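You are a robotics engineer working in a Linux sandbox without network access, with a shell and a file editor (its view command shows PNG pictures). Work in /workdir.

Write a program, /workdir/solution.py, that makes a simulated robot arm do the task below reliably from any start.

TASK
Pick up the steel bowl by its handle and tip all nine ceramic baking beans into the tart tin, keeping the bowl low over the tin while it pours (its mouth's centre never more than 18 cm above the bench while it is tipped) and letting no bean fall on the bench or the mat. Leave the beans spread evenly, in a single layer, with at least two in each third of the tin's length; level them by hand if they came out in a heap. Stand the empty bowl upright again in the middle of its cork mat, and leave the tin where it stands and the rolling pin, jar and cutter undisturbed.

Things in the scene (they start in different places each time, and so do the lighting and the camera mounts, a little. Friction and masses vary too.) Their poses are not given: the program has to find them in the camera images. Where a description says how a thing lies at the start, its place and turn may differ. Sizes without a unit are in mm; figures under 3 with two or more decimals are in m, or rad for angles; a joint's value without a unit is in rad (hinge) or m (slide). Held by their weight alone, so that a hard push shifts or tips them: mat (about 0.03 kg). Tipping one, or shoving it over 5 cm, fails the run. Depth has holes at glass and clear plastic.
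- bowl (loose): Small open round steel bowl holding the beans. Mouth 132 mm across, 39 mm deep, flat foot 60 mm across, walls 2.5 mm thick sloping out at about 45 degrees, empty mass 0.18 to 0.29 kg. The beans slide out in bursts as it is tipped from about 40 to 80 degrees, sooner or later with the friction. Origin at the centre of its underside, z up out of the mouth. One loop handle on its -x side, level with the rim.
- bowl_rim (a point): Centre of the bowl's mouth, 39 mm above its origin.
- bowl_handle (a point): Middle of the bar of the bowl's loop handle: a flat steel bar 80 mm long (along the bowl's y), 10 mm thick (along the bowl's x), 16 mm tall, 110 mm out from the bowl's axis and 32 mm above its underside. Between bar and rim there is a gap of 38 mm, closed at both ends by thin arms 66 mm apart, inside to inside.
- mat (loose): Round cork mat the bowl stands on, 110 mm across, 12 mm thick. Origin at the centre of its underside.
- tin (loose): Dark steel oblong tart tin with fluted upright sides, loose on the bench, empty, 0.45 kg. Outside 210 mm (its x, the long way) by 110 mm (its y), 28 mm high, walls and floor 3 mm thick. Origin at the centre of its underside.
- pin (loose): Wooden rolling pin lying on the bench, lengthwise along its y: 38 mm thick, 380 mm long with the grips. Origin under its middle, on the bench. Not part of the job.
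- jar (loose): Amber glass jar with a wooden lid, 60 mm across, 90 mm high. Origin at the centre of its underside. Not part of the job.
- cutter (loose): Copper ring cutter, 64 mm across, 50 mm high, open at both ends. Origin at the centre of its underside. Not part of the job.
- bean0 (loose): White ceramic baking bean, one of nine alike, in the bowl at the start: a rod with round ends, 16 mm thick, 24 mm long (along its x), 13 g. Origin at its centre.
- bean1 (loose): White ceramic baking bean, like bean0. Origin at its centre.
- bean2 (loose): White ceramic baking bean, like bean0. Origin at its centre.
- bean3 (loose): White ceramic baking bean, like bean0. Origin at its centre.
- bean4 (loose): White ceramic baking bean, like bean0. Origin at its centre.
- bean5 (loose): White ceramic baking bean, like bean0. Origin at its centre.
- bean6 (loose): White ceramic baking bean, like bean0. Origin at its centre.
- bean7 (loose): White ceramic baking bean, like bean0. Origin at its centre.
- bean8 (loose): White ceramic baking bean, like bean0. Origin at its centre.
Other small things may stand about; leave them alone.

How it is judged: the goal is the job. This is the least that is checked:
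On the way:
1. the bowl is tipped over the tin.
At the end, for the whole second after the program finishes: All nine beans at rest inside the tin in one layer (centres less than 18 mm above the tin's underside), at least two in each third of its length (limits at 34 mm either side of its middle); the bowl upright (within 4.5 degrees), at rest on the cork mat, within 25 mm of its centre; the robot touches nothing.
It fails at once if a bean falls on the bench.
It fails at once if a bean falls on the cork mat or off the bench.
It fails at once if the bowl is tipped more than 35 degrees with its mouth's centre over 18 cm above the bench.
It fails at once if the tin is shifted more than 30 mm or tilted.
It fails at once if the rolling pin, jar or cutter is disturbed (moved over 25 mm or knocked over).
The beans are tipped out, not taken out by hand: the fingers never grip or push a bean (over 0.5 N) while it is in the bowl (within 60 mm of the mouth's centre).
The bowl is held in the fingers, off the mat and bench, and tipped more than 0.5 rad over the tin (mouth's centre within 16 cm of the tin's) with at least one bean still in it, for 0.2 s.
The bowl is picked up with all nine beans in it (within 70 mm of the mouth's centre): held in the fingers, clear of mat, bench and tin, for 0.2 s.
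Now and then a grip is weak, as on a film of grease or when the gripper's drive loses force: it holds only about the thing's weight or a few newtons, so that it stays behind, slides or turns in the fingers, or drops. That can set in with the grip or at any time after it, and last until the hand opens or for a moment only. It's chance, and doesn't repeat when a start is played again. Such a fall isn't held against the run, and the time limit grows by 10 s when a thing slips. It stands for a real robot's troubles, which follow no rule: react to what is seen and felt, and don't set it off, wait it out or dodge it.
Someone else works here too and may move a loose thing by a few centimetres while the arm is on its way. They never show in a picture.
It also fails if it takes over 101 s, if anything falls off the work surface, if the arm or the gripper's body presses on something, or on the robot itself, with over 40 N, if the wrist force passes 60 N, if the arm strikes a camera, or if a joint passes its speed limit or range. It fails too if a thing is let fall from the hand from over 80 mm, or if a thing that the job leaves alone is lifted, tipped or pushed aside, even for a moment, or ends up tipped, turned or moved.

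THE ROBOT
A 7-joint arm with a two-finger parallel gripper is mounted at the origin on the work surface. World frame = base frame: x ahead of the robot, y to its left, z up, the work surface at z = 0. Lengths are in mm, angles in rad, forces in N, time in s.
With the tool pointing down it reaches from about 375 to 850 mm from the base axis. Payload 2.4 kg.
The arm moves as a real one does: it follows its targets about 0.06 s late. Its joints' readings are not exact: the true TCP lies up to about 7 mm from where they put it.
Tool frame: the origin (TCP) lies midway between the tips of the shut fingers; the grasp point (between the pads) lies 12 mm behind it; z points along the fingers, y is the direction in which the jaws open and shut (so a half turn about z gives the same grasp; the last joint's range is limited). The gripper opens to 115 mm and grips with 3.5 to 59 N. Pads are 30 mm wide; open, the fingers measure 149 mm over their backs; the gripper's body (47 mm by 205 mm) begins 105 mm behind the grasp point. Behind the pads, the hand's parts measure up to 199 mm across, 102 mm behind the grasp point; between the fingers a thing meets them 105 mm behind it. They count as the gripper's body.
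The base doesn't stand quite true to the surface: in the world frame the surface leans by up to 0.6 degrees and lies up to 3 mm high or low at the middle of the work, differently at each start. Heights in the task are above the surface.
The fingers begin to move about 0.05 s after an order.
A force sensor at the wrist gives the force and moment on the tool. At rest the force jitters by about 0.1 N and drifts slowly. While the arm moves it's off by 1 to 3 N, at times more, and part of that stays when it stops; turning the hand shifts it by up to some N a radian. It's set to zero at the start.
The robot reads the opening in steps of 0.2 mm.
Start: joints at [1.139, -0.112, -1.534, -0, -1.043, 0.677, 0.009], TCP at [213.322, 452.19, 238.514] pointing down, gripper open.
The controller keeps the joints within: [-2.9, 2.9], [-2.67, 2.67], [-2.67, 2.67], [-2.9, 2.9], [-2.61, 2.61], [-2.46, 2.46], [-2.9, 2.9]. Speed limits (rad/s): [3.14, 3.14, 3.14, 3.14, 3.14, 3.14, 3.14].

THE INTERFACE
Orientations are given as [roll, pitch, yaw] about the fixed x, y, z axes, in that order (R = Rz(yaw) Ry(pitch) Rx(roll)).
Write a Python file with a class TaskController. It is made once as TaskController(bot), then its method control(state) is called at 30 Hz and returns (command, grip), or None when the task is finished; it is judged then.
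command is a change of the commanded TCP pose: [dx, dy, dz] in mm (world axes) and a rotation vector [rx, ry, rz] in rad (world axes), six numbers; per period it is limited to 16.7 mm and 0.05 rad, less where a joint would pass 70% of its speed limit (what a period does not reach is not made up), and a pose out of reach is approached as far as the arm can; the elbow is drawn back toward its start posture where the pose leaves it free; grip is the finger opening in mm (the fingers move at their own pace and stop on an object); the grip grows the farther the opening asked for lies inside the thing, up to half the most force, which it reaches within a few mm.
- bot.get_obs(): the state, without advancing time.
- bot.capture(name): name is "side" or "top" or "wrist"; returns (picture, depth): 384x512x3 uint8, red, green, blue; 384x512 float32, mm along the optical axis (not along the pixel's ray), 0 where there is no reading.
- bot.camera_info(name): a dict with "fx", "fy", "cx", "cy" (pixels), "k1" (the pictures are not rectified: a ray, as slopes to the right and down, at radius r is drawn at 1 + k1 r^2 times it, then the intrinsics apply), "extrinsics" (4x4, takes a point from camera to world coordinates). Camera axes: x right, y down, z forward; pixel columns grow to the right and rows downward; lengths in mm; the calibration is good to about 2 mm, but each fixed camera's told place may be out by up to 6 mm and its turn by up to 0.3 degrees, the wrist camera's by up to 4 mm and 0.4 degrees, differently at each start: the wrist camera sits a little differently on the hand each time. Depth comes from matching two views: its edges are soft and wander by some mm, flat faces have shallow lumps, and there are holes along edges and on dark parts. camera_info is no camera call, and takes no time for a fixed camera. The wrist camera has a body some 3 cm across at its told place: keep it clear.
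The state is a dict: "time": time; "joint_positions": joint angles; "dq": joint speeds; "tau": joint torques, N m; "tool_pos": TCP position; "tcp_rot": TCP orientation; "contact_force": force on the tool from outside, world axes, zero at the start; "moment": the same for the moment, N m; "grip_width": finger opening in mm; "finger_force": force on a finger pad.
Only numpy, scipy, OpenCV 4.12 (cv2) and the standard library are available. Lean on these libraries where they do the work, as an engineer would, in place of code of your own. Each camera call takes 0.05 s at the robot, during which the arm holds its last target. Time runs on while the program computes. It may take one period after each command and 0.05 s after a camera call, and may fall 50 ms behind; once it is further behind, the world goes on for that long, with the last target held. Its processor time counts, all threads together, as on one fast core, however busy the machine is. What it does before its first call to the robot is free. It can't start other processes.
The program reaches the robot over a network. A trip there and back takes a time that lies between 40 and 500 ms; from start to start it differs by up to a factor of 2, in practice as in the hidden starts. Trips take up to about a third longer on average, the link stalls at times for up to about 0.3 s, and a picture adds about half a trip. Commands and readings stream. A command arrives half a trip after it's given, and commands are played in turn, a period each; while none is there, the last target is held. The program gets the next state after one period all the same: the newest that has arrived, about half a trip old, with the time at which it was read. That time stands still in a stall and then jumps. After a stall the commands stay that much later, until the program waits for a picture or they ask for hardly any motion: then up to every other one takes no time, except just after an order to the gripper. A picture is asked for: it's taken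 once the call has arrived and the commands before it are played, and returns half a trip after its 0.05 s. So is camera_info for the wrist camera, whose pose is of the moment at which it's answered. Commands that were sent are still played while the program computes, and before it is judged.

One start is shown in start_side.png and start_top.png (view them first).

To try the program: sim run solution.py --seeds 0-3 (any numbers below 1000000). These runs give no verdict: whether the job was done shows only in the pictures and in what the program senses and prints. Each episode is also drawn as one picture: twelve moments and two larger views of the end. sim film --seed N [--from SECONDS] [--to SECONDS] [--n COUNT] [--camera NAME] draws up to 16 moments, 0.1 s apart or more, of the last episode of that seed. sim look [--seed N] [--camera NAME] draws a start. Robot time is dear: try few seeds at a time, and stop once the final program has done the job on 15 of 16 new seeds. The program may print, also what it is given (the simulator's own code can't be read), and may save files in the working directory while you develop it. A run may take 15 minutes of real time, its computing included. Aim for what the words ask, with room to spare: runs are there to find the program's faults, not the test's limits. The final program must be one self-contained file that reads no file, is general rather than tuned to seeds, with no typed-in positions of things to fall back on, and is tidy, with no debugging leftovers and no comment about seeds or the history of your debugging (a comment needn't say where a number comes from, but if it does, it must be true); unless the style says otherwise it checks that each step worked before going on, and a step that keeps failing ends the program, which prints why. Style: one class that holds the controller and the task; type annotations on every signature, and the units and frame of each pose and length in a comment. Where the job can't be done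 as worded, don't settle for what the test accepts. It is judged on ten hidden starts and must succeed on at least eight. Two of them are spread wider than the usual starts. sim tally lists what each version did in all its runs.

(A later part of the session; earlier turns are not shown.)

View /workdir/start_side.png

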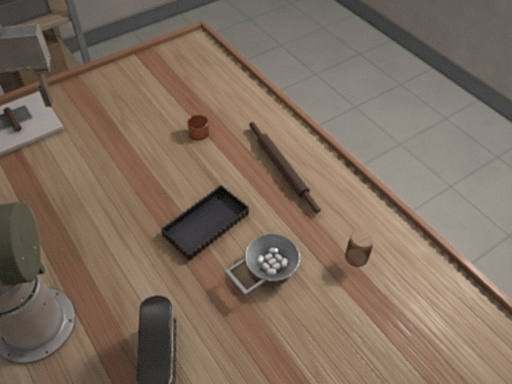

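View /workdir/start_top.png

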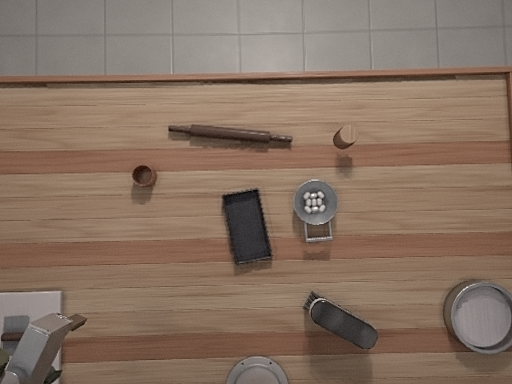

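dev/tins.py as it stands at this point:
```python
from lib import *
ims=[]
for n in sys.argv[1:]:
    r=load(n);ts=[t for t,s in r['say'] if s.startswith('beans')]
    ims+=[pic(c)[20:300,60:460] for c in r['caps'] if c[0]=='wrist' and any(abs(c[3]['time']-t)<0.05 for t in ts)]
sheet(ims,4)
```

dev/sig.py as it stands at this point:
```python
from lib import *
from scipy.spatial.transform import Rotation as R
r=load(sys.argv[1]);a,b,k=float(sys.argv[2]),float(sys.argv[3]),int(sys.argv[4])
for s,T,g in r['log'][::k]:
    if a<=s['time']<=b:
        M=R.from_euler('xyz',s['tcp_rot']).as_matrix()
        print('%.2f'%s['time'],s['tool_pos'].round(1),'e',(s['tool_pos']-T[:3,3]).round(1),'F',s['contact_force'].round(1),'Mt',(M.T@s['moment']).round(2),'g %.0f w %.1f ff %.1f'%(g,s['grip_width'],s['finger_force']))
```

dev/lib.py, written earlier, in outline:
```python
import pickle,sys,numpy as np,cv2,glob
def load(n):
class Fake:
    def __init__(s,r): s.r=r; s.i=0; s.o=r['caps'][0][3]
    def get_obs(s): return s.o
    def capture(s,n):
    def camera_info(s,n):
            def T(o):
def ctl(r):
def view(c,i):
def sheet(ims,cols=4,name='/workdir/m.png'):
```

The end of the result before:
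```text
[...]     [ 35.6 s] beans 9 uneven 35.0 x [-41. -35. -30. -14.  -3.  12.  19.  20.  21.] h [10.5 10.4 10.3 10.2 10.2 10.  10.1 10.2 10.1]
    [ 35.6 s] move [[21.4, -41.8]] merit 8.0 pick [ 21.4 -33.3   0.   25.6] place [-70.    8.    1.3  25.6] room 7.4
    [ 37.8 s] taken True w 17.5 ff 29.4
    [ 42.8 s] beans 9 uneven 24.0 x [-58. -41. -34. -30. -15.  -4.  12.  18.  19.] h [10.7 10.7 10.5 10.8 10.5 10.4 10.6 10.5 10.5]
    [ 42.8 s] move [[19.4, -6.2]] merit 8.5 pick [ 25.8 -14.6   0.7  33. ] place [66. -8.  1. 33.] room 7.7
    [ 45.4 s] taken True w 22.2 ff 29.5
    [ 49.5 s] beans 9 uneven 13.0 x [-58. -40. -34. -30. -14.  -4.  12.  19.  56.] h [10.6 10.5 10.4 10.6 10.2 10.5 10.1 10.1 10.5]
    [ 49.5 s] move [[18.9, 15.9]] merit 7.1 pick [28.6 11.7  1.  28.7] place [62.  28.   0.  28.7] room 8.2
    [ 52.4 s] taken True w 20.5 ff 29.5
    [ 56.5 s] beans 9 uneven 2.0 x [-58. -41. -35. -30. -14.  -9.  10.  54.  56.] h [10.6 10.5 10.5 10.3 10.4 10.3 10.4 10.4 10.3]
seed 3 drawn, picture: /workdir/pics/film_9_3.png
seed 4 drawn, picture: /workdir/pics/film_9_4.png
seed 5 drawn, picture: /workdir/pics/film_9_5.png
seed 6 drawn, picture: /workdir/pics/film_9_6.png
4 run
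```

```bash
cd /workdir/dev; python3 tins.py r1855498 r1855471 r1855501 r1855458; python3 sig.py r1855471 6.5 9 2; python3 sig.py r1855501 39 42 2; grep -E "wrist error|tin fit" ../last.log | cut -c1-70
```

View /workdir/m.png

```text
6.54 [529.7 142.2  72.4] e [-0.1  6.8  7.5] F [ 3.2  2.6 -1.9] Mt [-0.06  0.78 -0.05] g 31 w 31.0 ff 0.0
6.59 [530.5 142.6  72.7] e [ 1.3  9.9 11.5] F [ 2.6  2.7 -2.2] Mt [-0.07  0.78 -0.05] g 31 w 31.0 ff 0.0
6.68 [532.7 143.2  73.6] e [ 4.3 13.2 16. ] F [ 3.6  3.1 -0.9] Mt [-0.12  0.75 -0.06] g 31 w 31.0 ff 0.0
6.75 [532.1 142.2  71.6] e [ 4.5 14.9 17.8] F [ 3.2  3.7 -0.7] Mt [-0.1   0.78 -0.06] g 31 w 31.0 ff 0.0
6.83 [529.9 138.4  66.8] e [ 3.  13.9 16.7] F [ 3.1  3.6 -1.5] Mt [-0.08  0.78 -0.05] g 31 w 31.0 ff 0.0
6.89 [528.2 134.1  62.1] e [ 2.  12.3 15.7] F [ 3.3  3.1 -1.6] Mt [-0.07  0.76 -0.06] g 31 w 31.0 ff 0.0
6.95 [527.6 131.1  58.3] e [ 2.2 12.1 15.6] F [ 3.6  3.3 -1.2] Mt [-0.07  0.78 -0.06] g 31 w 31.0 ff 0.0
7.02 [527.4 128.2  54.6] e [ 2.8 12.  15.5] F [ 3.8  3.1 -1.6] Mt [-0.08  0.79 -0.05] g 31 w 31.0 ff 0.0
7.09 [527.1 125.   50.5] e [ 3.1 11.4 15.2] F [ 3.2  2.6 -2. ] Mt [-0.1   0.77 -0.06] g 31 w 31.0 ff 0.0
7.16 [526.5 122.   46.8] e [ 3.3 11.2 15.1] F [ 3.3  2.5 -2. ] Mt [-0.09  0.78 -0.06] g 31 w 31.0 ff 0.0
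7.23 [525.8 118.9  42.6] e [ 3.1 10.1 13.7] F [ 3.1  2.7 -1.7] Mt [-0.08  0.78 -0.05] g 31 w 31.0 ff 0.0
7.29 [525.2 116.4  39.4] e [ 2.8  8.8 11.9] F [ 4.   2.9 -1.4] Mt [-0.09  0.79 -0.06] g 31 w 31.0 ff 0.0
7.35 [524.6 114.   36.1] e [2.3 6.7 9.1] F [ 3.5  2.8 -1.7] Mt [-0.08  0.78 -0.06] g 31 w 31.0 ff 0.0
7.42 [523.8 111.3  32.5] e [1.6 4.  5.6] F [ 3.2  3.1 -2.1] Mt [-0.08  0.78 -0.06] g 31 w 31.0 ff 0.0
7.47 [523.2 109.4  30.1] e [0.9 2.1 3.2] F [ 3.4  3.  -2. ] Mt [-0.09  0.79 -0.06] g 0 w 31.0 ff 0.0
7.57 [522.3 107.2  27.3] e [-0.  -0.1  0.4] F [ 3.   2.6 -2. ] Mt [-0.07  0.78 -0.07] g 0 w 31.0 ff 0.0
7.62 [522.4 107.1  27.2] e [ 0.2 -0.2  0.2] F [ 3.   2.7 -1.9] Mt [-0.08  0.78 -0.06] g 0 w 31.0 ff 0.0
7.68 [523.  107.6  27.4] e [0.7 0.3 0.4] F [ 3.5  3.  -1.8] Mt [-0.09  0.8  -0.06] g 0 w 29.6 ff 0.0
7.76 [522.8 107.4  27.2] e [0.5 0.1 0.3] F [ 3.5  2.8 -2.1] Mt [-0.08  0.79 -0.06] g 0 w 22.5 ff 0.0
7.82 [522.7 107.2  27.1] e [ 0.4 -0.1  0.1] F [ 3.5  2.7 -2.2] Mt [-0.08  0.79 -0.07] g 0 w 15.5 ff 0.0
7.89 [522.8 107.3  27.4] e [0.5 0.  0.4] F [ 3.4  2.1 -2.3] Mt [-0.07  0.72  0.03] g 0 w 9.8 ff 29.5
7.96 [522.8 107.2  27.2] e [ 0.5 -0.1  0.3] F [ 3.1  3.2 -1.1] Mt [-0.12  0.69 -0.01] g 0 w 9.8 ff 29.5
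8.03 [522.8 107.4  27.3] e [0.5 0.1 0.3] F [ 2.8  3.  -1.9] Mt [-0.    0.72  0.04] g 0 w 9.8 ff 29.5
8.07 [522.8 107.3  27.2] e [ 0.5 -0.   0.1] F [ 2.9  2.6 -1.6] Mt [-0.03  0.64  0.04] g 0 w 9.9 ff 16.6
8.15 [522.8 107.3  27.2] e [ 0.5 -0.   0.1] F [ 2.6  2.6 -1.7] Mt [0.04 0.69 0.  ] g 31 w 9.9 ff 5.8
8.22 [522.8 107.4  27.1] e [0.6 0.1 0. ] F [ 2.6  3.1 -1.6] Mt [ 0.04  0.69 -0.  ] g 31 w 9.9 ff 5.6
8.29 [522.9 107.4  27.1] e [0.6 0.1 0. ] F [ 2.4  3.1 -1.6] Mt [ 0.11  0.71 -0.01] g 31 w 9.9 ff 5.6
8.36 [523.2 107.6  27. ] e [ 0.9  0.3 -0.2] F [ 3.4  3.3 -1.9] Mt [-0.11  0.78 -0.07] g 31 w 11.3 ff 0.0
8.43 [523.5 107.8  26.9] e [ 1.2  0.4 -0.2] F [ 3.2  3.2 -1.8] Mt [-0.11  0.8  -0.06] g 31 w 17.7 ff 0.0
8.48 [523.1 107.5  27. ] e [ 0.9  0.2 -0.1] F [ 3.   3.  -1.7] Mt [-0.09  0.78 -0.06] g 31 w 24.5 ff 0.0
8.57 [522.8 107.3  27. ] e [ 0.5 -0.1 -0.1] F [ 3.1  2.9 -2.1] Mt [-0.07  0.78 -0.06] g 31 w 29.9 ff 0.0
8.62 [522.7 107.3  27.2] e [ 0.3 -0.9 -1. ] F [ 3.4  2.9 -1.9] Mt [-0.09  0.79 -0.07] g 31 w 30.7 ff 0.0
8.68 [522.7 107.2  27.2] e [-0.5 -3.5 -4.4] F [ 3.4  2.8 -1.9] Mt [-0.08  0.79 -0.06] g 31 w 30.8 ff 0.0
8.75 [522.7 107.2  27.3] e [ -1.7  -8.2 -10.7] F [ 3.3  2.9 -2.2] Mt [-0.07  0.79 -0.06] g 31 w 31.0 ff 0.0
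8.81 [522.9 107.3  27.6] e [ -3.2 -14.1 -18.5] F [ 3.2  2.6 -1.8] Mt [-0.08  0.78 -0.05] g 31 w 31.0 ff 0.0
8.88 [523.4 107.7  28.1] e [ -4.4 -20.  -26.5] F [ 3.   2.5 -2.2] Mt [-0.05  0.78 -0.05] g 31 w 31.0 ff 0.0
8.94 [524.6 108.8  30.6] e [ -4.8 -25.2 -32.5] F [ 4.1  2.5 -3.7] Mt [-0.12  0.82 -0.06] g 31 w 31.0 ff 0.0
39.02 [ 660.8 -252.4   49.5] e [-6.5 -9.2 13.3] F [ 1.9 -1.9 -0.8] Mt [ 0.05 -0.16 -0.09] g 45 w 45.4 ff 0.0
39.08 [ 663.4 -250.3   46.9] e [-4.1 -7.3 14.1] F [ 1.8 -2.2  0.3] Mt [ 0.04 -0.15 -0.09] g 45 w 45.4 ff 0.0
39.15 [ 666.1 -248.5   43.4] e [-1.5 -5.5 11.6] F [ 1.9 -2.3  1.1] Mt [-0.   -0.16 -0.09] g 45 w 45.4 ff 0.0
39.20 [ 667.2 -247.5   39.7] e [-0.4 -4.6  8. ] F [ 1.9 -1.8  0.4] Mt [ 0.02 -0.17 -0.08] g 45 w 45.4 ff 0.0
39.27 [ 667.6 -247.    34.6] e [-0.  -4.   3.9] F [ 2.3 -2.4 -1. ] Mt [ 0.02 -0.16 -0.1 ] g 45 w 45.4 ff 0.0
39.33 [ 668.1 -247.1   33.1] e [ 0.5 -4.1  4.7] F [ 1.6 -1.8 -1. ] Mt [ 0.07 -0.15 -0.08] g 45 w 45.4 ff 0.0
39.42 [ 669.4 -246.6   33.8] e [ 1.8 -3.7  8. ] F [ 1.9 -2.4 -0.1] Mt [ 0.03 -0.17 -0.1 ] g 45 w 45.4 ff 0.0
39.49 [ 670.3 -245.9   33.7] e [ 2.7 -2.9 10.6] F [ 2.2 -2.   0.2] Mt [ 0.01 -0.19 -0.1 ] g 45 w 45.4 ff 0.0
39.55 [ 670.1 -245.2   31.9] e [ 2.5 -2.3 11.5] F [ 2.1 -1.6  0.7] Mt [ 0.04 -0.17 -0.09] g 45 w 45.4 ff 0.0
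39.62 [ 669.4 -244.4   28.2] e [ 1.8 -1.5 10.5] F [ 2.6 -1.5  0.1] Mt [ 0.04 -0.17 -0.1 ] g 45 w 45.4 ff 0.0
39.69 [ 668.1 -243.5   23.6] e [ 0.5 -0.6  8.5] F [ 1.7 -1.1 -0. ] Mt [ 0.04 -0.15 -0.11] g 45 w 45.4 ff 0.0
39.76 [ 667.7 -243.2   20.2] e [ 0.1 -0.2  7.8] F [ 1.7 -1.8 -0.6] Mt [ 0.03 -0.16 -0.09] g 45 w 45.4 ff 0.0
39.83 [ 667.9 -243.2   17.6] e [ 0.3 -0.2  7.8] F [ 1.9 -1.8 -0.8] Mt [ 0.02 -0.18 -0.11] g 45 w 45.4 ff 0.0
39.88 [ 668.1 -243.2   15.4] e [ 0.5 -0.2  8.3] F [ 2.  -1.4 -0.4] Mt [ 0.03 -0.18 -0.09] g 45 w 45.4 ff 0.0
39.95 [ 668.1 -243.1   12.8] e [ 0.5 -0.2  8.3] F [ 1.8 -1.7  0.2] Mt [ 0.03 -0.18 -0.09] g 45 w 45.4 ff 0.0
40.02 [ 668.  -243.1   10. ] e [ 0.4 -0.1  8.1] F [ 1.6 -1.7  0.1] Mt [ 0.04 -0.18 -0.1 ] g 45 w 45.4 ff 0.0
40.08 [ 668.  -243.1    7.6] e [ 0.4 -0.1  7.1] F [ 1.7 -2.2 -0.5] Mt [ 0.04 -0.17 -0.09] g 45 w 45.4 ff 0.0
40.15 [ 668.  -243.     4.6] e [ 0.4 -0.1  4.4] F [ 2.4 -1.6 -0.3] Mt [ 0.02 -0.17 -0.1 ] g 45 w 45.4 ff 0.0
40.19 [ 668.  -243.1    3. ] e [ 0.4 -0.1  2.7] F [ 2.3 -1.9 -0.3] Mt [ 0.04 -0.18 -0.1 ] g 6 w 45.4 ff 0.0
40.28 [ 667.5 -242.9   -0.2] e [-0.1  0.1 -0.5] F [ 2.2 -2.  -0.6] Mt [ 0.02 -0.18 -0.09] g 6 w 45.4 ff 0.0
40.33 [ 667.1 -242.8   -1.1] e [-0.5  0.2 -1.3] F [ 1.8 -1.8 -0.7] Mt [ 0.04 -0.16 -0.1 ] g 6 w 45.4 ff 0.0
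40.41 [ 667.6 -243.2   -0.6] e [-0.  -0.3 -0.9] F [ 1.7 -2.4 -0.1] Mt [ 0.04 -0.18 -0.1 ] g 6 w 42.6 ff 0.0
40.48 [ 668.2 -243.6   -0.3] e [ 0.6 -0.6 -0.6] F [ 2.4 -2.2  0.1] Mt [ 0.   -0.22 -0.1 ] g 6 w 34.9 ff 0.0
40.55 [ 667.4 -243.3   -0.9] e [-0.2 -0.3 -1.2] F [ 2.  -1.4 -0.4] Mt [ 0.04 -0.15 -0.11] g 6 w 26.8 ff 0.0
40.62 [ 667.7 -243.4   -0.7] e [ 0.1 -0.4 -1. ] F [ 2.2 -1.5 -0.2] Mt [ 0.02 -0.16 -0.11] g 6 w 17.7 ff 0.0
40.68 [ 668.1 -243.5   -0.4] e [ 0.5 -0.6 -0.6] F [ 2.6 -1.6  0.2] Mt [ 0.02 -0.19 -0.11] g 6 w 10.5 ff 0.0
40.75 [ 668.  -243.5   -0.7] e [ 0.4 -0.5 -1. ] F [ 2.1 -1.8 -0.2] Mt [ 0.03 -0.18 -0.1 ] g 6 w 7.1 ff 0.0
40.83 [ 667.8 -243.4   -0.8] e [ 0.2 -0.4 -1.1] F [ 1.8 -2.  -0.2] Mt [ 0.05 -0.16 -0.1 ] g 6 w 6.2 ff 0.0
40.88 [ 668.2 -243.5   -0.5] e [ 0.6 -0.6 -0.8] F [ 1.9 -2.2  0.2] Mt [ 0.06 -0.17 -0.1 ] g 6 w 6.0 ff 0.0
40.94 [ 668.2 -243.5   -0.5] e [ 0.6 -0.6 -0.8] F [ 2.1 -2.1  0.5] Mt [ 0.04 -0.18 -0.1 ] g 45 w 6.0 ff 0.0
41.02 [ 667.3 -243.2   -1. ] e [-0.3 -0.3 -1.2] F [ 2.  -2.3 -0.4] Mt [ 0.05 -0.18 -0.11] g 45 w 6.0 ff 0.0
41.08 [ 667.1 -243.2   -0.9] e [-0.5 -0.2 -1.1] F [ 1.9 -1.9 -0.1] Mt [ 0.04 -0.19 -0.1 ] g 45 w 6.0 ff 0.0
41.15 [ 667.3 -243.2   -0.7] e [-0.3 -0.2 -1. ] F [ 2.2 -2.1  0.1] Mt [ 0.03 -0.19 -0.11] g 45 w 9.5 ff 0.0
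41.21 [ 667.1 -243.2   -0.9] e [-0.5 -0.2 -1.2] F [ 2.2 -1.8 -0.3] Mt [ 0.02 -0.19 -0.1 ] g 45 w 15.5 ff 0.0
41.28 [ 666.7 -243.    -1. ] e [-0.9 -0.1 -1.3] F [ 2.3 -1.7 -0.3] Mt [ 0.02 -0.18 -0.12] g 45 w 24.5 ff 0.0
41.35 [ 666.9 -243.1   -0.8] e [-0.7 -0.1 -1.1] F [ 1.9 -1.7 -0.1] Mt [ 0.02 -0.17 -0.11] g 45 w 32.7 ff 0.0
41.42 [ 667.3 -243.2   -0.5] e [-0.3 -0.2 -0.7] F [ 2.  -1.6 -0.2] Mt [ 0.04 -0.17 -0.1 ] g 45 w 40.8 ff 0.0
41.48 [ 667.7 -243.4   -0.1] e [ 0.1 -0.4 -0.6] F [ 2.2 -1.9 -0.2] Mt [ 0.04 -0.19 -0.1 ] g 45 w 44.2 ff 0.0
41.55 [ 667.8 -243.4    0. ] e [ 0.2 -0.4 -3.6] F [ 2.2 -2.  -0.2] Mt [ 0.03 -0.17 -0.1 ] g 45 w 45.1 ff 0.0
41.62 [ 667.8 -243.4    0.1] e [  0.2  -0.4 -11. ] F [ 2.  -1.9 -0.3] Mt [ 0.02 -0.16 -0.1 ] g 45 w 45.3 ff 0.0
41.69 [ 667.8 -243.4    0.2] e [  0.2  -0.4 -19.6] F [ 2.2 -1.9 -0.5] Mt [ 0.02 -0.18 -0.1 ] g 45 w 45.3 ff 0.0
41.76 [ 667.4 -243.3    0.6] e [ -0.2  -0.3 -27.6] F [ 2.1 -1.9 -0.4] Mt [ 0.03 -0.19 -0.1 ] g 45 w 45.3 ff 0.0
41.80 [ 666.8 -243.     1.7] e [ -0.8  -0.  -32.7] F [ 3.  -2.6 -2. ] Mt [-0.02 -0.28 -0.1 ] g 45 w 45.3 ff 0.0
41.87 [ 664.2 -242.1    8. ] e [ -3.4   0.9 -28.2] F [ 0.6 -1.  -2.1] Mt [ 0.09 -0.04 -0.1 ] g 45 w 45.4 ff 0.0
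41.96 [ 667.8 -243.5   24.6] e [  0.2  -0.6 -11.7] F [ 2.  -2.6 -0.5] Mt [ 0.02 -0.2  -0.1 ] g 45 w 45.4 ff 0.0
    [  0.2 s] tin fit [488.2 166.2  -1. ] yaw 70.2 [ 8 16 23 14 27 30 
    [  0.5 s] wrist error [ 0.43 -0.14 -0.2 ] [1592, 470, 570, 664] 17
    [ 13.3 s] tin fit [488.9 170.7  -4.9] yaw 70.2 [ 34  49 100  76  9
    [ 38.0 s] tin fit [487.5 168.1  -6.4] yaw 70.4 [27 31 48 35 38 46 
    [ 44.0 s] tin fit [485.3 166.5  -8.6] yaw 70.3 [26 36 47 39 36 46 
    [ 50.2 s] tin fit [485.7 167.1  -8. ] yaw 70.3 [26 37 50 38 37 49 
    [  0.2 s] tin fit [ 657.  -271.7   -2.2] yaw 146.1 [ 9 19 22 23 26
    [  0.5 s] wrist error [-0.76 -0.1   3.95] [1436, 438, 824, 645] 17
    [ 19.8 s] tin fit [ 6.552e+02 -2.745e+02 -3.000e-01] yaw 146.8 [11
    [ 44.9 s] tin fit [ 657.9 -271.1   -1.7] yaw 146.0 [23 36 48 38 37
    [ 52.1 s] tin fit [ 656.6 -273.2   -1.5] yaw 146.2 [23 32 49 37 40
    [ 58.6 s] tin fit [ 6.576e+02 -2.746e+02 -3.000e-01] yaw 145.9 [26
    [ 64.8 s] tin fit [ 656.4 -271.7   -1.5] yaw 146.1 [20 34 47 38 38
    [  0.1 s] tin fit [ 646.9 -229.6   -8.6] yaw 132.8 [14 23 33 16 24
    [  0.5 s] wrist error [-2.46 -0.79  2.71] [1494, 400, 656, 654] 17
    [ 13.2 s] tin fit [ 645.5 -231.    -7.1] yaw 133.4 [109 173 232  2
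    [ 37.5 s] tin fit [ 649.9 -228.8   -6.1] yaw 132.8 [27 30 52 38 38
    [ 43.9 s] tin fit [ 646.8 -229.5   -7.4] yaw 132.7 [24 29 46 35 41
    [ 50.2 s] tin fit [ 647.6 -228.7   -7.1] yaw 132.7 [20 38 51 37 41
    [ 57.0 s] tin fit [ 647.5 -230.4   -7.2] yaw 132.7 [25 34 51 40 40
    [ 63.9 s] tin fit [ 647.1 -229.9   -7.2] yaw 132.6 [22 36 47 35 42
    [  0.2 s] tin fit [477.2 145.3   4.6] yaw 2.4 [11 23 44 24 23 30 1
    [  0.5 s] wrist error [ 0.59 -1.16 -1.82] [1655, 517, 359, 706] 17
    [ 11.6 s] tin fit [475.1 143.   -2.1] yaw 2.8 [ 13  20  54  42 123
    [ 35.6 s] tin fit [4.757e+02 1.452e+02 2.000e-01] yaw 2.3 [23 34 5
    [ 42.8 s] tin fit [476.1 141.6  -0.5] yaw 1.5 [16 27 48 36 33 38 3
    [ 49.5 s] tin fit [ 4.751e+02  1.425e+02 -3.000e-01] yaw 1.5 [22 2
    [ 56.5 s] tin fit [474.6 142.1  -1.2] yaw 1.5 [22 29 52 37 34 52 3
```

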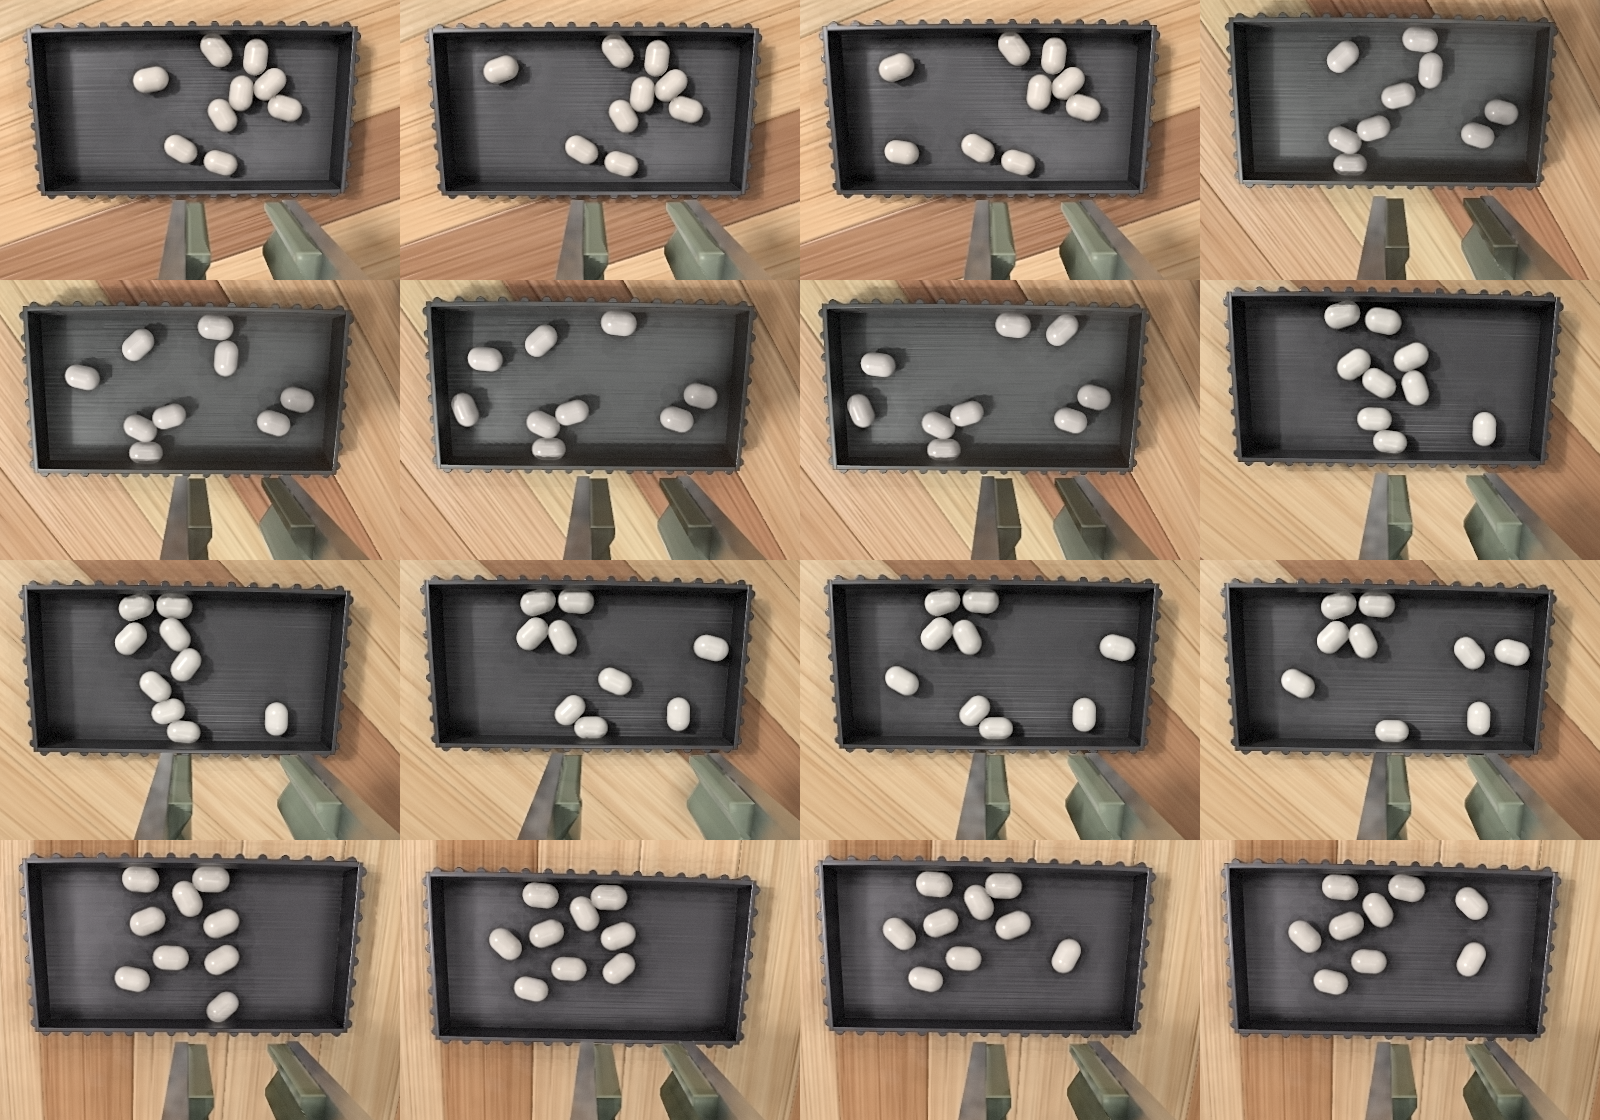

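```bash
cd /workdir/dev; cat > peak.py <<'E'
from lib import *
for n in sys.argv[1:]:
    r=load(n);F=np.array([l[0]['contact_force'] for l in r['log']]);t=np.array([l[0]['time'] for l in r['log']])
    from scipy.ndimage import median_filter
    d=np.linalg.norm(F-median_filter(F,(45,1)),axis=1);out=[]
    for _ in range(4):
        i=d.argmax();out.append((round(float(t[i]),1),round(float(d[i]),1)));d[max(0,i-30):i+30]=0
    print(n,out)
E
python3 peak.py r1855498 r1855471 r1855501 r1855458; python3 - <<'E'
from lib import *
r=load('r1855498')
for c in r['caps']:
    if c[0]=='wrist':
        t=c[3]['time'];L=[l for l in r['log'] if l[0]['time']<t-0.01][-1]
        print('%.2f'%t,c[3]['tool_pos']-L[1][:3,3],np.abs(c[3]['dq']).max().round(3),'prev %.2f'%L[0]['time'],L[0]['tool_pos']-L[1][:3,3])
E
```

```text
r1855498 [(37.2, 13.7), (11.3, 5.2), (26.1, 4.6), (1.2, 4.5)]
r1855471 [(31.9, 4.5), (60.9, 4.3), (63.1, 3.7), (54.9, 3.6)]
r1855501 [(48.0, 9.2), (49.1, 4.4), (25.0, 4.3), (2.5, 4.1)]
r1855458 [(38.0, 6.6), (1.3, 4.6), (55.7, 4.5), (12.5, 4.1)]
0.54 [-0.09  0.13 -0.02] 0.001 prev 0.00 [-0.06  0.13  0.02]
4.23 [ 0.02 -0.04  0.06] 0.025 prev 3.97 [-3.79  0.46 -7.61]
5.60 [ 0.02 -0.    0.03] 0.007 prev 5.36 [0.77 0.2  0.04]
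8.93 [ 0.    0.   -0.02] 0.003 prev 8.70 [ 0.48  0.4  -0.08]
12.85 [-0.   -0.01  0.01] 0.007 prev 12.55 [-0.9   0.45  0.03]
15.67 [-0.  0.  0.] 0.014 prev 15.28 [-0.5   1.3   1.48]
24.77 [ 0.17 -0.54 -0.87] 0.004 prev 24.52 [ 1.46 -1.21 -0.27]
27.48 [0.   0.02 0.01] 0.022 prev 27.21 [-3.7  -2.14 -3.94]
31.68 [ 0.   -0.01  0.  ] 0.011 prev 31.39 [-0.13 -0.33 -0.16]
35.79 [ 0.5   0.03 -0.61] 0.003 prev 35.51 [ 0.02  0.44 -0.34]
38.05 [ 0.14 -0.16  1.01] 0.011 prev 37.78 [-2.05 -4.48  1.82]
43.98 [0.19 0.92 0.47] 0.011 prev 43.72 [1.66 3.43 4.06]
50.17 [0. 0. 0.] 0.014 prev 49.93 [1.57 0.86 2.69]
```

```bash
cd /workdir/dev; python3 sig.py r1855501 46 49.4 2;  python3 sig.py r1855498 36.8 38.1 1
```

```text
46.02 [ 637.6 -225.4   -1.5] e [-0.  -0.4 -0.7] F [ 0.1 -0.3 -0.2] Mt [-0.01  0.07  0.02] g 6 w 50.8 ff 0.0
46.08 [ 637.8 -225.5   -1.4] e [ 0.2 -0.5 -0.6] F [-0.3 -0.4  0. ] Mt [0.   0.07 0.01] g 6 w 44.6 ff 0.0
46.14 [ 637.3 -225.1   -1.9] e [-0.3 -0.2 -1.2] F [-0.   0.4 -0.5] Mt [-0.05 -0.19  0.02] g 6 w 36.6 ff 1.7
46.20 [ 637.4 -225.2   -1.8] e [-0.2 -0.2 -1. ] F [ 0.2  0.4 -0.7] Mt [-0.03 -0.06  0.02] g 6 w 30.5 ff 29.7
46.28 [ 637.7 -225.4   -1.5] e [ 0.1 -0.4 -0.7] F [-0.  -0.4 -0.2] Mt [ 0.02 -0.02  0.  ] g 6 w 30.2 ff 29.5
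46.35 [ 637.4 -225.2   -1.8] e [-0.2 -0.2 -1.2] F [-0.2 -0.3  0.1] Mt [ 0.   -0.01  0.02] g 6 w 30.2 ff 29.5
46.41 [ 637.5 -225.3   -1.7] e [-0.1 -0.3 -2.8] F [-0.  -0.2 -0.5] Mt [-0.01 -0.    0.02] g 6 w 30.2 ff 29.5
46.48 [ 637.6 -225.4   -1.6] e [ 0.  -0.4 -8. ] F [ 0.1 -0.3 -0.5] Mt [-0.    0.    0.02] g 6 w 30.2 ff 29.5
46.54 [ 637.6 -225.3   -1.7] e [  0.   -0.4 -16.1] F [ 0.1 -0.3 -0.4] Mt [-0.    0.01  0.02] g 6 w 30.2 ff 29.5
46.60 [ 637.6 -225.4   -1.7] e [ -0.3  -0.1 -24.2] F [ 0.2 -0.3 -0.6] Mt [-0.01  0.01  0.02] g 6 w 30.2 ff 29.5
46.67 [ 637.2 -225.2   -1.4] e [ -3.1   1.8 -29.7] F [ 1.4 -0.8 -1.9] Mt [ 0.15 -0.01  0.02] g 6 w 30.2 ff 29.5
46.75 [ 633.  -223.7    5.1] e [-12.6   7.1 -25.2] F [-1.5  1.  -2.8] Mt [-0.18  0.06  0.01] g 6 w 30.2 ff 29.5
46.81 [ 635.1 -224.6   15.3] e [-17.3  11.2 -15.2] F [-0.9 -0.3 -0.6] Mt [-0.14  0.07  0.  ] g 6 w 30.2 ff 29.5
46.88 [ 641.5 -226.7   27.5] e [-17.8  14.2  -3. ] F [-0.3  0.1  0.4] Mt [-0.07  0.04  0.01] g 6 w 30.2 ff 29.5
46.92 [ 646.5 -228.4   33.7] e [-19.8  17.7   3.3] F [ 0.7 -0.2  0. ] Mt [0.03 0.03 0.01] g 6 w 30.2 ff 29.5
47.00 [ 653.6 -231.6   37.6] e [-19.7  19.5   7.3] F [-0.5  0.   0.4] Mt [-0.07  0.    0.02] g 6 w 30.2 ff 29.5
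47.07 [ 660.3 -236.5   36. ] e [-19.6  19.4   6.3] F [-0.3 -0.7 -0.7] Mt [0.02 0.03 0.  ] g 6 w 30.2 ff 29.5
47.13 [ 665.4 -241.1   33.9] e [-19.3  18.2   7. ] F [-0.9 -0.1 -1.6] Mt [-0.09  0.05  0.01] g 6 w 30.2 ff 29.5
47.18 [ 670.3 -244.7   33.2] e [-16.1  16.   11.1] F [-0.8 -0.8 -2.1] Mt [-0.06  0.04  0.  ] g 6 w 30.2 ff 29.5
47.27 [ 680.5 -251.8   33.1] e [-6.1  9.  14.3] F [-0.2  0.4 -0.5] Mt [-0.    0.05  0.01] g 6 w 30.2 ff 29.5
47.34 [ 687.1 -256.6   31.6] e [ 0.5  4.3 13.5] F [ 0.2 -1.  -0. ] Mt [0.05 0.1  0.  ] g 6 w 30.2 ff 29.5
47.38 [ 689.6 -258.5   29. ] e [ 3.   2.4 11. ] F [ 1.2 -0.6 -0.5] Mt [0.09 0.09 0.  ] g 6 w 30.2 ff 29.5
47.48 [ 687.  -258.5   20.1] e [0.3 2.3 3. ] F [-0.4 -0.1 -1.5] Mt [-0.11  0.03  0.  ] g 6 w 30.2 ff 29.5
47.52 [ 685.6 -258.4   17.7] e [-1.   2.5  2.9] F [-1.4  0.2 -2.4] Mt [-0.13  0.02  0.01] g 6 w 30.2 ff 29.5
47.62 [ 688.7 -260.5   20.7] e [2.1 0.4 8.6] F [-0.6 -0.8  0.3] Mt [0.   0.05 0.01] g 6 w 30.2 ff 29.5
47.67 [ 689.4 -261.1   20.8] e [ 2.8 -0.3 11.3] F [ 0.2 -0.7 -0. ] Mt [ 0.06  0.04 -0.  ] g 6 w 30.2 ff 29.5
47.73 [ 687.4 -260.7   18.7] e [ 0.8  0.1 12. ] F [-0.6 -0.4 -1.3] Mt [-0.1   0.04  0.01] g 6 w 30.2 ff 29.5
47.81 [ 687.6 -261.2   16.6] e [ 1.  -0.4 12.5] F [-0.2 -0.9 -0.5] Mt [-0.03  0.05  0.  ] g 6 w 30.2 ff 29.5
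47.87 [ 688.3 -261.7   14.1] e [ 1.7 -0.8 12.6] F [ 0.  -0.2  1.2] Mt [ 0.01  0.07 -0.  ] g 6 w 22.0 ff 1.1
47.95 [ 687.  -261.    10.4] e [ 0.4 -0.2 10. ] F [-3.1  2.7 18. ] Mt [-0.86 -0.38  0.03] g 55 w 9.0 ff 10.0
48.02 [ 689.5 -261.6   10.6] e [ 2.9 -0.7 10.1] F [-0.8  2.7 20.1] Mt [-0.71 -0.63  0.05] g 55 w 6.7 ff 10.3
48.08 [ 690.9 -261.6   10.5] e [ 4.3 -0.7 10. ] F [-1.2  4.3 22.3] Mt [-0.83 -0.9   0.07] g 55 w 6.2 ff 11.0
48.15 [ 692.8 -261.6   10.3] e [ 6.2 -0.7  9.9] F [-1.3  5.9 29.5] Mt [-0.92 -1.28  0.09] g 55 w 6.0 ff 14.7
48.22 [ 694.4 -262.1   10.4] e [ 7.8 -1.2  9.9] F [ 0.6  4.6 28.6] Mt [-0.57 -1.16  0.08] g 55 w 10.2 ff 14.1
48.27 [ 694.9 -262.8   10.5] e [ 8.2 -2.  10. ] F [ 0.5  2.3 28.5] Mt [-0.54 -0.71  0.06] g 55 w 16.6 ff 14.3
48.33 [ 694.9 -263.9   10.5] e [ 8.2 -3.  10.1] F [ 0.1 -0.3 28.3] Mt [-0.52 -0.13  0.02] g 55 w 23.6 ff 14.2
48.41 [ 695.7 -265.7   10.3] e [ 9.  -4.9  9.9] F [ 0.6 -5.6 25. ] Mt [-0.07  1.09 -0.08] g 55 w 32.7 ff 12.7
48.48 [ 695.6 -266.4   10.2] e [ 9.  -5.6  9.8] F [-0.3 -3.9 28.9] Mt [-0.04  1.03 -0.05] g 55 w 42.0 ff 15.2
48.54 [ 695.1 -266.2   10.5] e [ 8.5 -5.4 10. ] F [-2.4 -5.  24.5] Mt [-0.74  0.9   0.06] g 55 w 49.1 ff 11.8
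48.60 [ 693.8 -265.     9.9] e [ 7.2 -4.2  9.4] F [-4.3 -1.4 29.7] Mt [-1.42  0.5   0.  ] g 55 w 53.3 ff 15.3
48.68 [ 693.1 -264.9    9.9] e [ 6.5 -4.1  8.3] F [-4.9  0.  30.5] Mt [-1.8   0.19 -0.11] g 55 w 54.7 ff 17.2
48.74 [ 693.1 -264.9    9.9] e [ 6.4 -4.   2.8] F [-5.6 -1.3 28.7] Mt [-1.82  0.56 -0.07] g 55 w 54.9 ff 16.4
48.81 [ 693.  -264.9   10. ] e [ 6.4 -4.1 -5.7] F [-5.5 -0.9 28.5] Mt [-1.81  0.42 -0.09] g 55 w 55.0 ff 16.0
48.87 [ 693.  -264.9    9.9] e [  6.4  -4.1 -14.3] F [-5.4 -1.1 27.4] Mt [-1.75  0.4  -0.14] g 55 w 55.0 ff 15.5
48.95 [ 692.7 -264.8   10.1] e [  6.1  -4.  -21.9] F [-1.  -3.6 22.7] Mt [-0.58  0.64 -0.13] g 55 w 55.0 ff 12.1
49.01 [ 690.5 -263.7   10.8] e [  3.8  -2.9 -25.1] F [ 1.3 -1.6  2.1] Mt [0.19 0.19 0.  ] g 55 w 55.0 ff 1.2
49.08 [ 683.5 -259.8   12.9] e [ -3.1   1.  -23.6] F [-1.7  1.7 -2. ] Mt [-0.21 -0.03  0.01] g 55 w 55.0 ff 0.0
49.14 [ 682.5 -259.7   20.7] e [ -3.7   1.3 -16. ] F [ 0.1  1.7 -1.3] Mt [-0.14 -0.01  0.01] g 55 w 55.0 ff 0.0
49.21 [ 686.9 -262.2   31.5] e [ 3.1 -0.4 -7.3] F [-0.1 -0.5  0.8] Mt [-0.01  0.09  0.01] g 55 w 55.0 ff 0.0
49.27 [ 690.4 -262.8   37.4] e [12.5  1.1 -6.2] F [ 0.7 -0.6  1.9] Mt [0.08 0.06 0.01] g 55 w 55.0 ff 0.0
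49.34 [ 688.4 -261.8   36.5] e [ 19.4   5.3 -14.2] F [ 0.  -0.2 -0.2] Mt [-0.01  0.04  0.01] g 55 w 55.0 ff 0.0
36.81 [473.1 -74.9 118.5] e [ 13.6 -73.2   8.8] F [-0.9 -1.  -0.9] Mt [-0.01 -0.39  0.01] g 31 w 31.0 ff 0.0
36.84 [471.5 -64.6 117.6] e [ 13.7 -72.7   9. ] F [-2.  -1.4 -0.5] Mt [-0.02 -0.37  0.01] g 31 w 31.0 ff 0.0
36.89 [469.1 -50.2 116.2] e [ 13.  -68.1   8.7] F [-0.  -1.7  0.2] Mt [ 0.04 -0.39  0.01] g 31 w 31.0 ff 0.0
36.92 [467.4 -40.6 115.1] e [ 13.  -68.3   8.8] F [-0.5 -2.3 -0.4] Mt [ 0.05 -0.39  0.01] g 31 w 31.0 ff 0.0
36.95 [466.2 -33.2 114.3] e [ 13.4 -70.6   9.1] F [ 0.6 -1.7 -0.9] Mt [ 0.03 -0.38  0.01] g 31 w 31.0 ff 0.0
36.95 [466.2 -33.2 114.3] e [ 15.1 -80.4  10.3] F [ 0.6 -1.7 -0.9] Mt [ 0.03 -0.38  0.01] g 31 w 31.0 ff 0.0
36.95 [466.2 -33.2 114.3] e [ 16.8 -90.2  11.4] F [ 0.6 -1.7 -0.9] Mt [ 0.03 -0.38  0.01] g 31 w 31.0 ff 0.0
36.95 [466.2 -33.2 114.3] e [  18.5 -100.    12.5] F [ 0.6 -1.7 -0.9] Mt [ 0.03 -0.38  0.01] g 31 w 31.0 ff 0.0
36.95 [466.2 -33.2 114.3] e [  20.2 -109.8   13.7] F [ 0.6 -1.7 -0.9] Mt [ 0.03 -0.38  0.01] g 31 w 31.0 ff 0.0
36.95 [466.2 -33.2 114.3] e [  21.9 -119.6   14.8] F [ 0.6 -1.7 -0.9] Mt [ 0.03 -0.38  0.01] g 31 w 31.0 ff 0.0
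37.16 [453.9  26.7 110.8] e [ 11.3 -69.4  12.4] F [-3.9 11.5 -0. ] Mt [-0.71  0.8  -0.02] g 31 w 31.0 ff 0.0
37.19 [455.   24.4 111. ] e [ 14.1 -81.5  13.7] F [-0.8  1.5 -0.5] Mt [-0.08 -0.02 -0.01] g 31 w 31.0 ff 0.0
37.23 [456.9  19.5 110.1] e [ 17.7 -96.2  14. ] F [ 2.  -3.8 -0.3] Mt [ 0.09 -0.55  0.01] g 31 w 31.0 ff 0.0
37.26 [457.   16.7 108.3] e [  19.5 -108.7   13.4] F [ 1.  -8.8  0.1] Mt [ 0.58 -0.68  0.02] g 31 w 31.0 ff 0.0
37.29 [456.7  20.1 105.6] e [  20.8 -114.9   11.7] F [  3.5 -10.8  -1.4] Mt [ 0.59 -1.08  0.03] g 31 w 31.0 ff 0.0
37.33 [453.8  31.6 103.7] e [  19.5 -112.2   10.9] F [ 2.2 -3.6 -1.4] Mt [ 0.24 -0.45  0.  ] g 31 w 31.0 ff 0.0
37.37 [450.4  49.  102.9] e [  17.4 -102.7   10.9] F [0.6 1.8 0.7] Mt [-0.18  0.06 -0.01] g 31 w 31.0 ff 0.0
37.40 [449.2  59.7 102.5] e [ 17.3 -98.2  11.3] F [2.  0.9 0.3] Mt [-0.13 -0.08 -0.  ] g 31 w 31.0 ff 0.0
37.43 [448.   68.6 101.9] e [ 16.9 -93.8  11.2] F [ 1.3 -3.5  0.4] Mt [ 0.06 -0.27 -0.01] g 31 w 31.0 ff 0.0
37.44 [447.6  70.8 101.7] e [ 17.  -94.4  11.4] F [ 0.9 -3.4  0.4] Mt [ 0.1  -0.28  0.  ] g 31 w 31.0 ff 0.0
37.47 [446.2  78.  101.1] e [ 15.7 -88.7  11. ] F [ 2.5 -3.5  0.8] Mt [ 0.1  -0.22  0.  ] g 31 w 31.0 ff 0.0
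37.53 [441.5  98.5  99.1] e [ 11.2 -68.7   8.9] F [ 0.4 -0.6  0.1] Mt [-0.01 -0.09  0.  ] g 31 w 31.0 ff 0.0
37.56 [439.7 105.7  98.2] e [  9.4 -61.6   8.1] F [ 0.  -0.8 -0.6] Mt [ 0.04 -0.07 -0.  ] g 31 w 31.0 ff 0.0
37.58 [438.1 112.9  97.3] e [  7.8 -54.4   7.2] F [-0.4 -1.  -0.1] Mt [ 0.08 -0.07 -0.01] g 31 w 31.0 ff 0.0
37.62 [436.4 122.6  96.1] e [  6.1 -44.7   6. ] F [ 0.2 -1.7 -1. ] Mt [ 0.05 -0.07  0.  ] g 31 w 31.0 ff 0.0
37.66 [434.2 134.8  94.8] e [  4.  -32.6   4.7] F [ 0.9 -1.6  0.5] Mt [ 0.   -0.04  0.  ] g 31 w 31.0 ff 0.0
37.69 [432.5 144.   93.8] e [  2.2 -23.3   3.7] F [-0.1 -0.2 -0.4] Mt [-0.04  0.03 -0.01] g 31 w 31.0 ff 0.0
37.72 [431.2 150.4  93.2] e [  0.9 -17.    3.1] F [-0.9 -0.3  0.1] Mt [-0.07  0.06 -0.02] g 31 w 31.0 ff 0.0
37.75 [429.6 157.5  92.5] e [-0.7 -9.8  2.4] F [-0.   1.3 -1.2] Mt [-0.1   0.12 -0.01] g 31 w 31.0 ff 0.0
37.78 [428.3 162.9  91.9] e [-2.  -4.5  1.8] F [-0.3  0.6  0.2] Mt [-0.12  0.14 -0.01] g 33 w 31.0 ff 0.0
```

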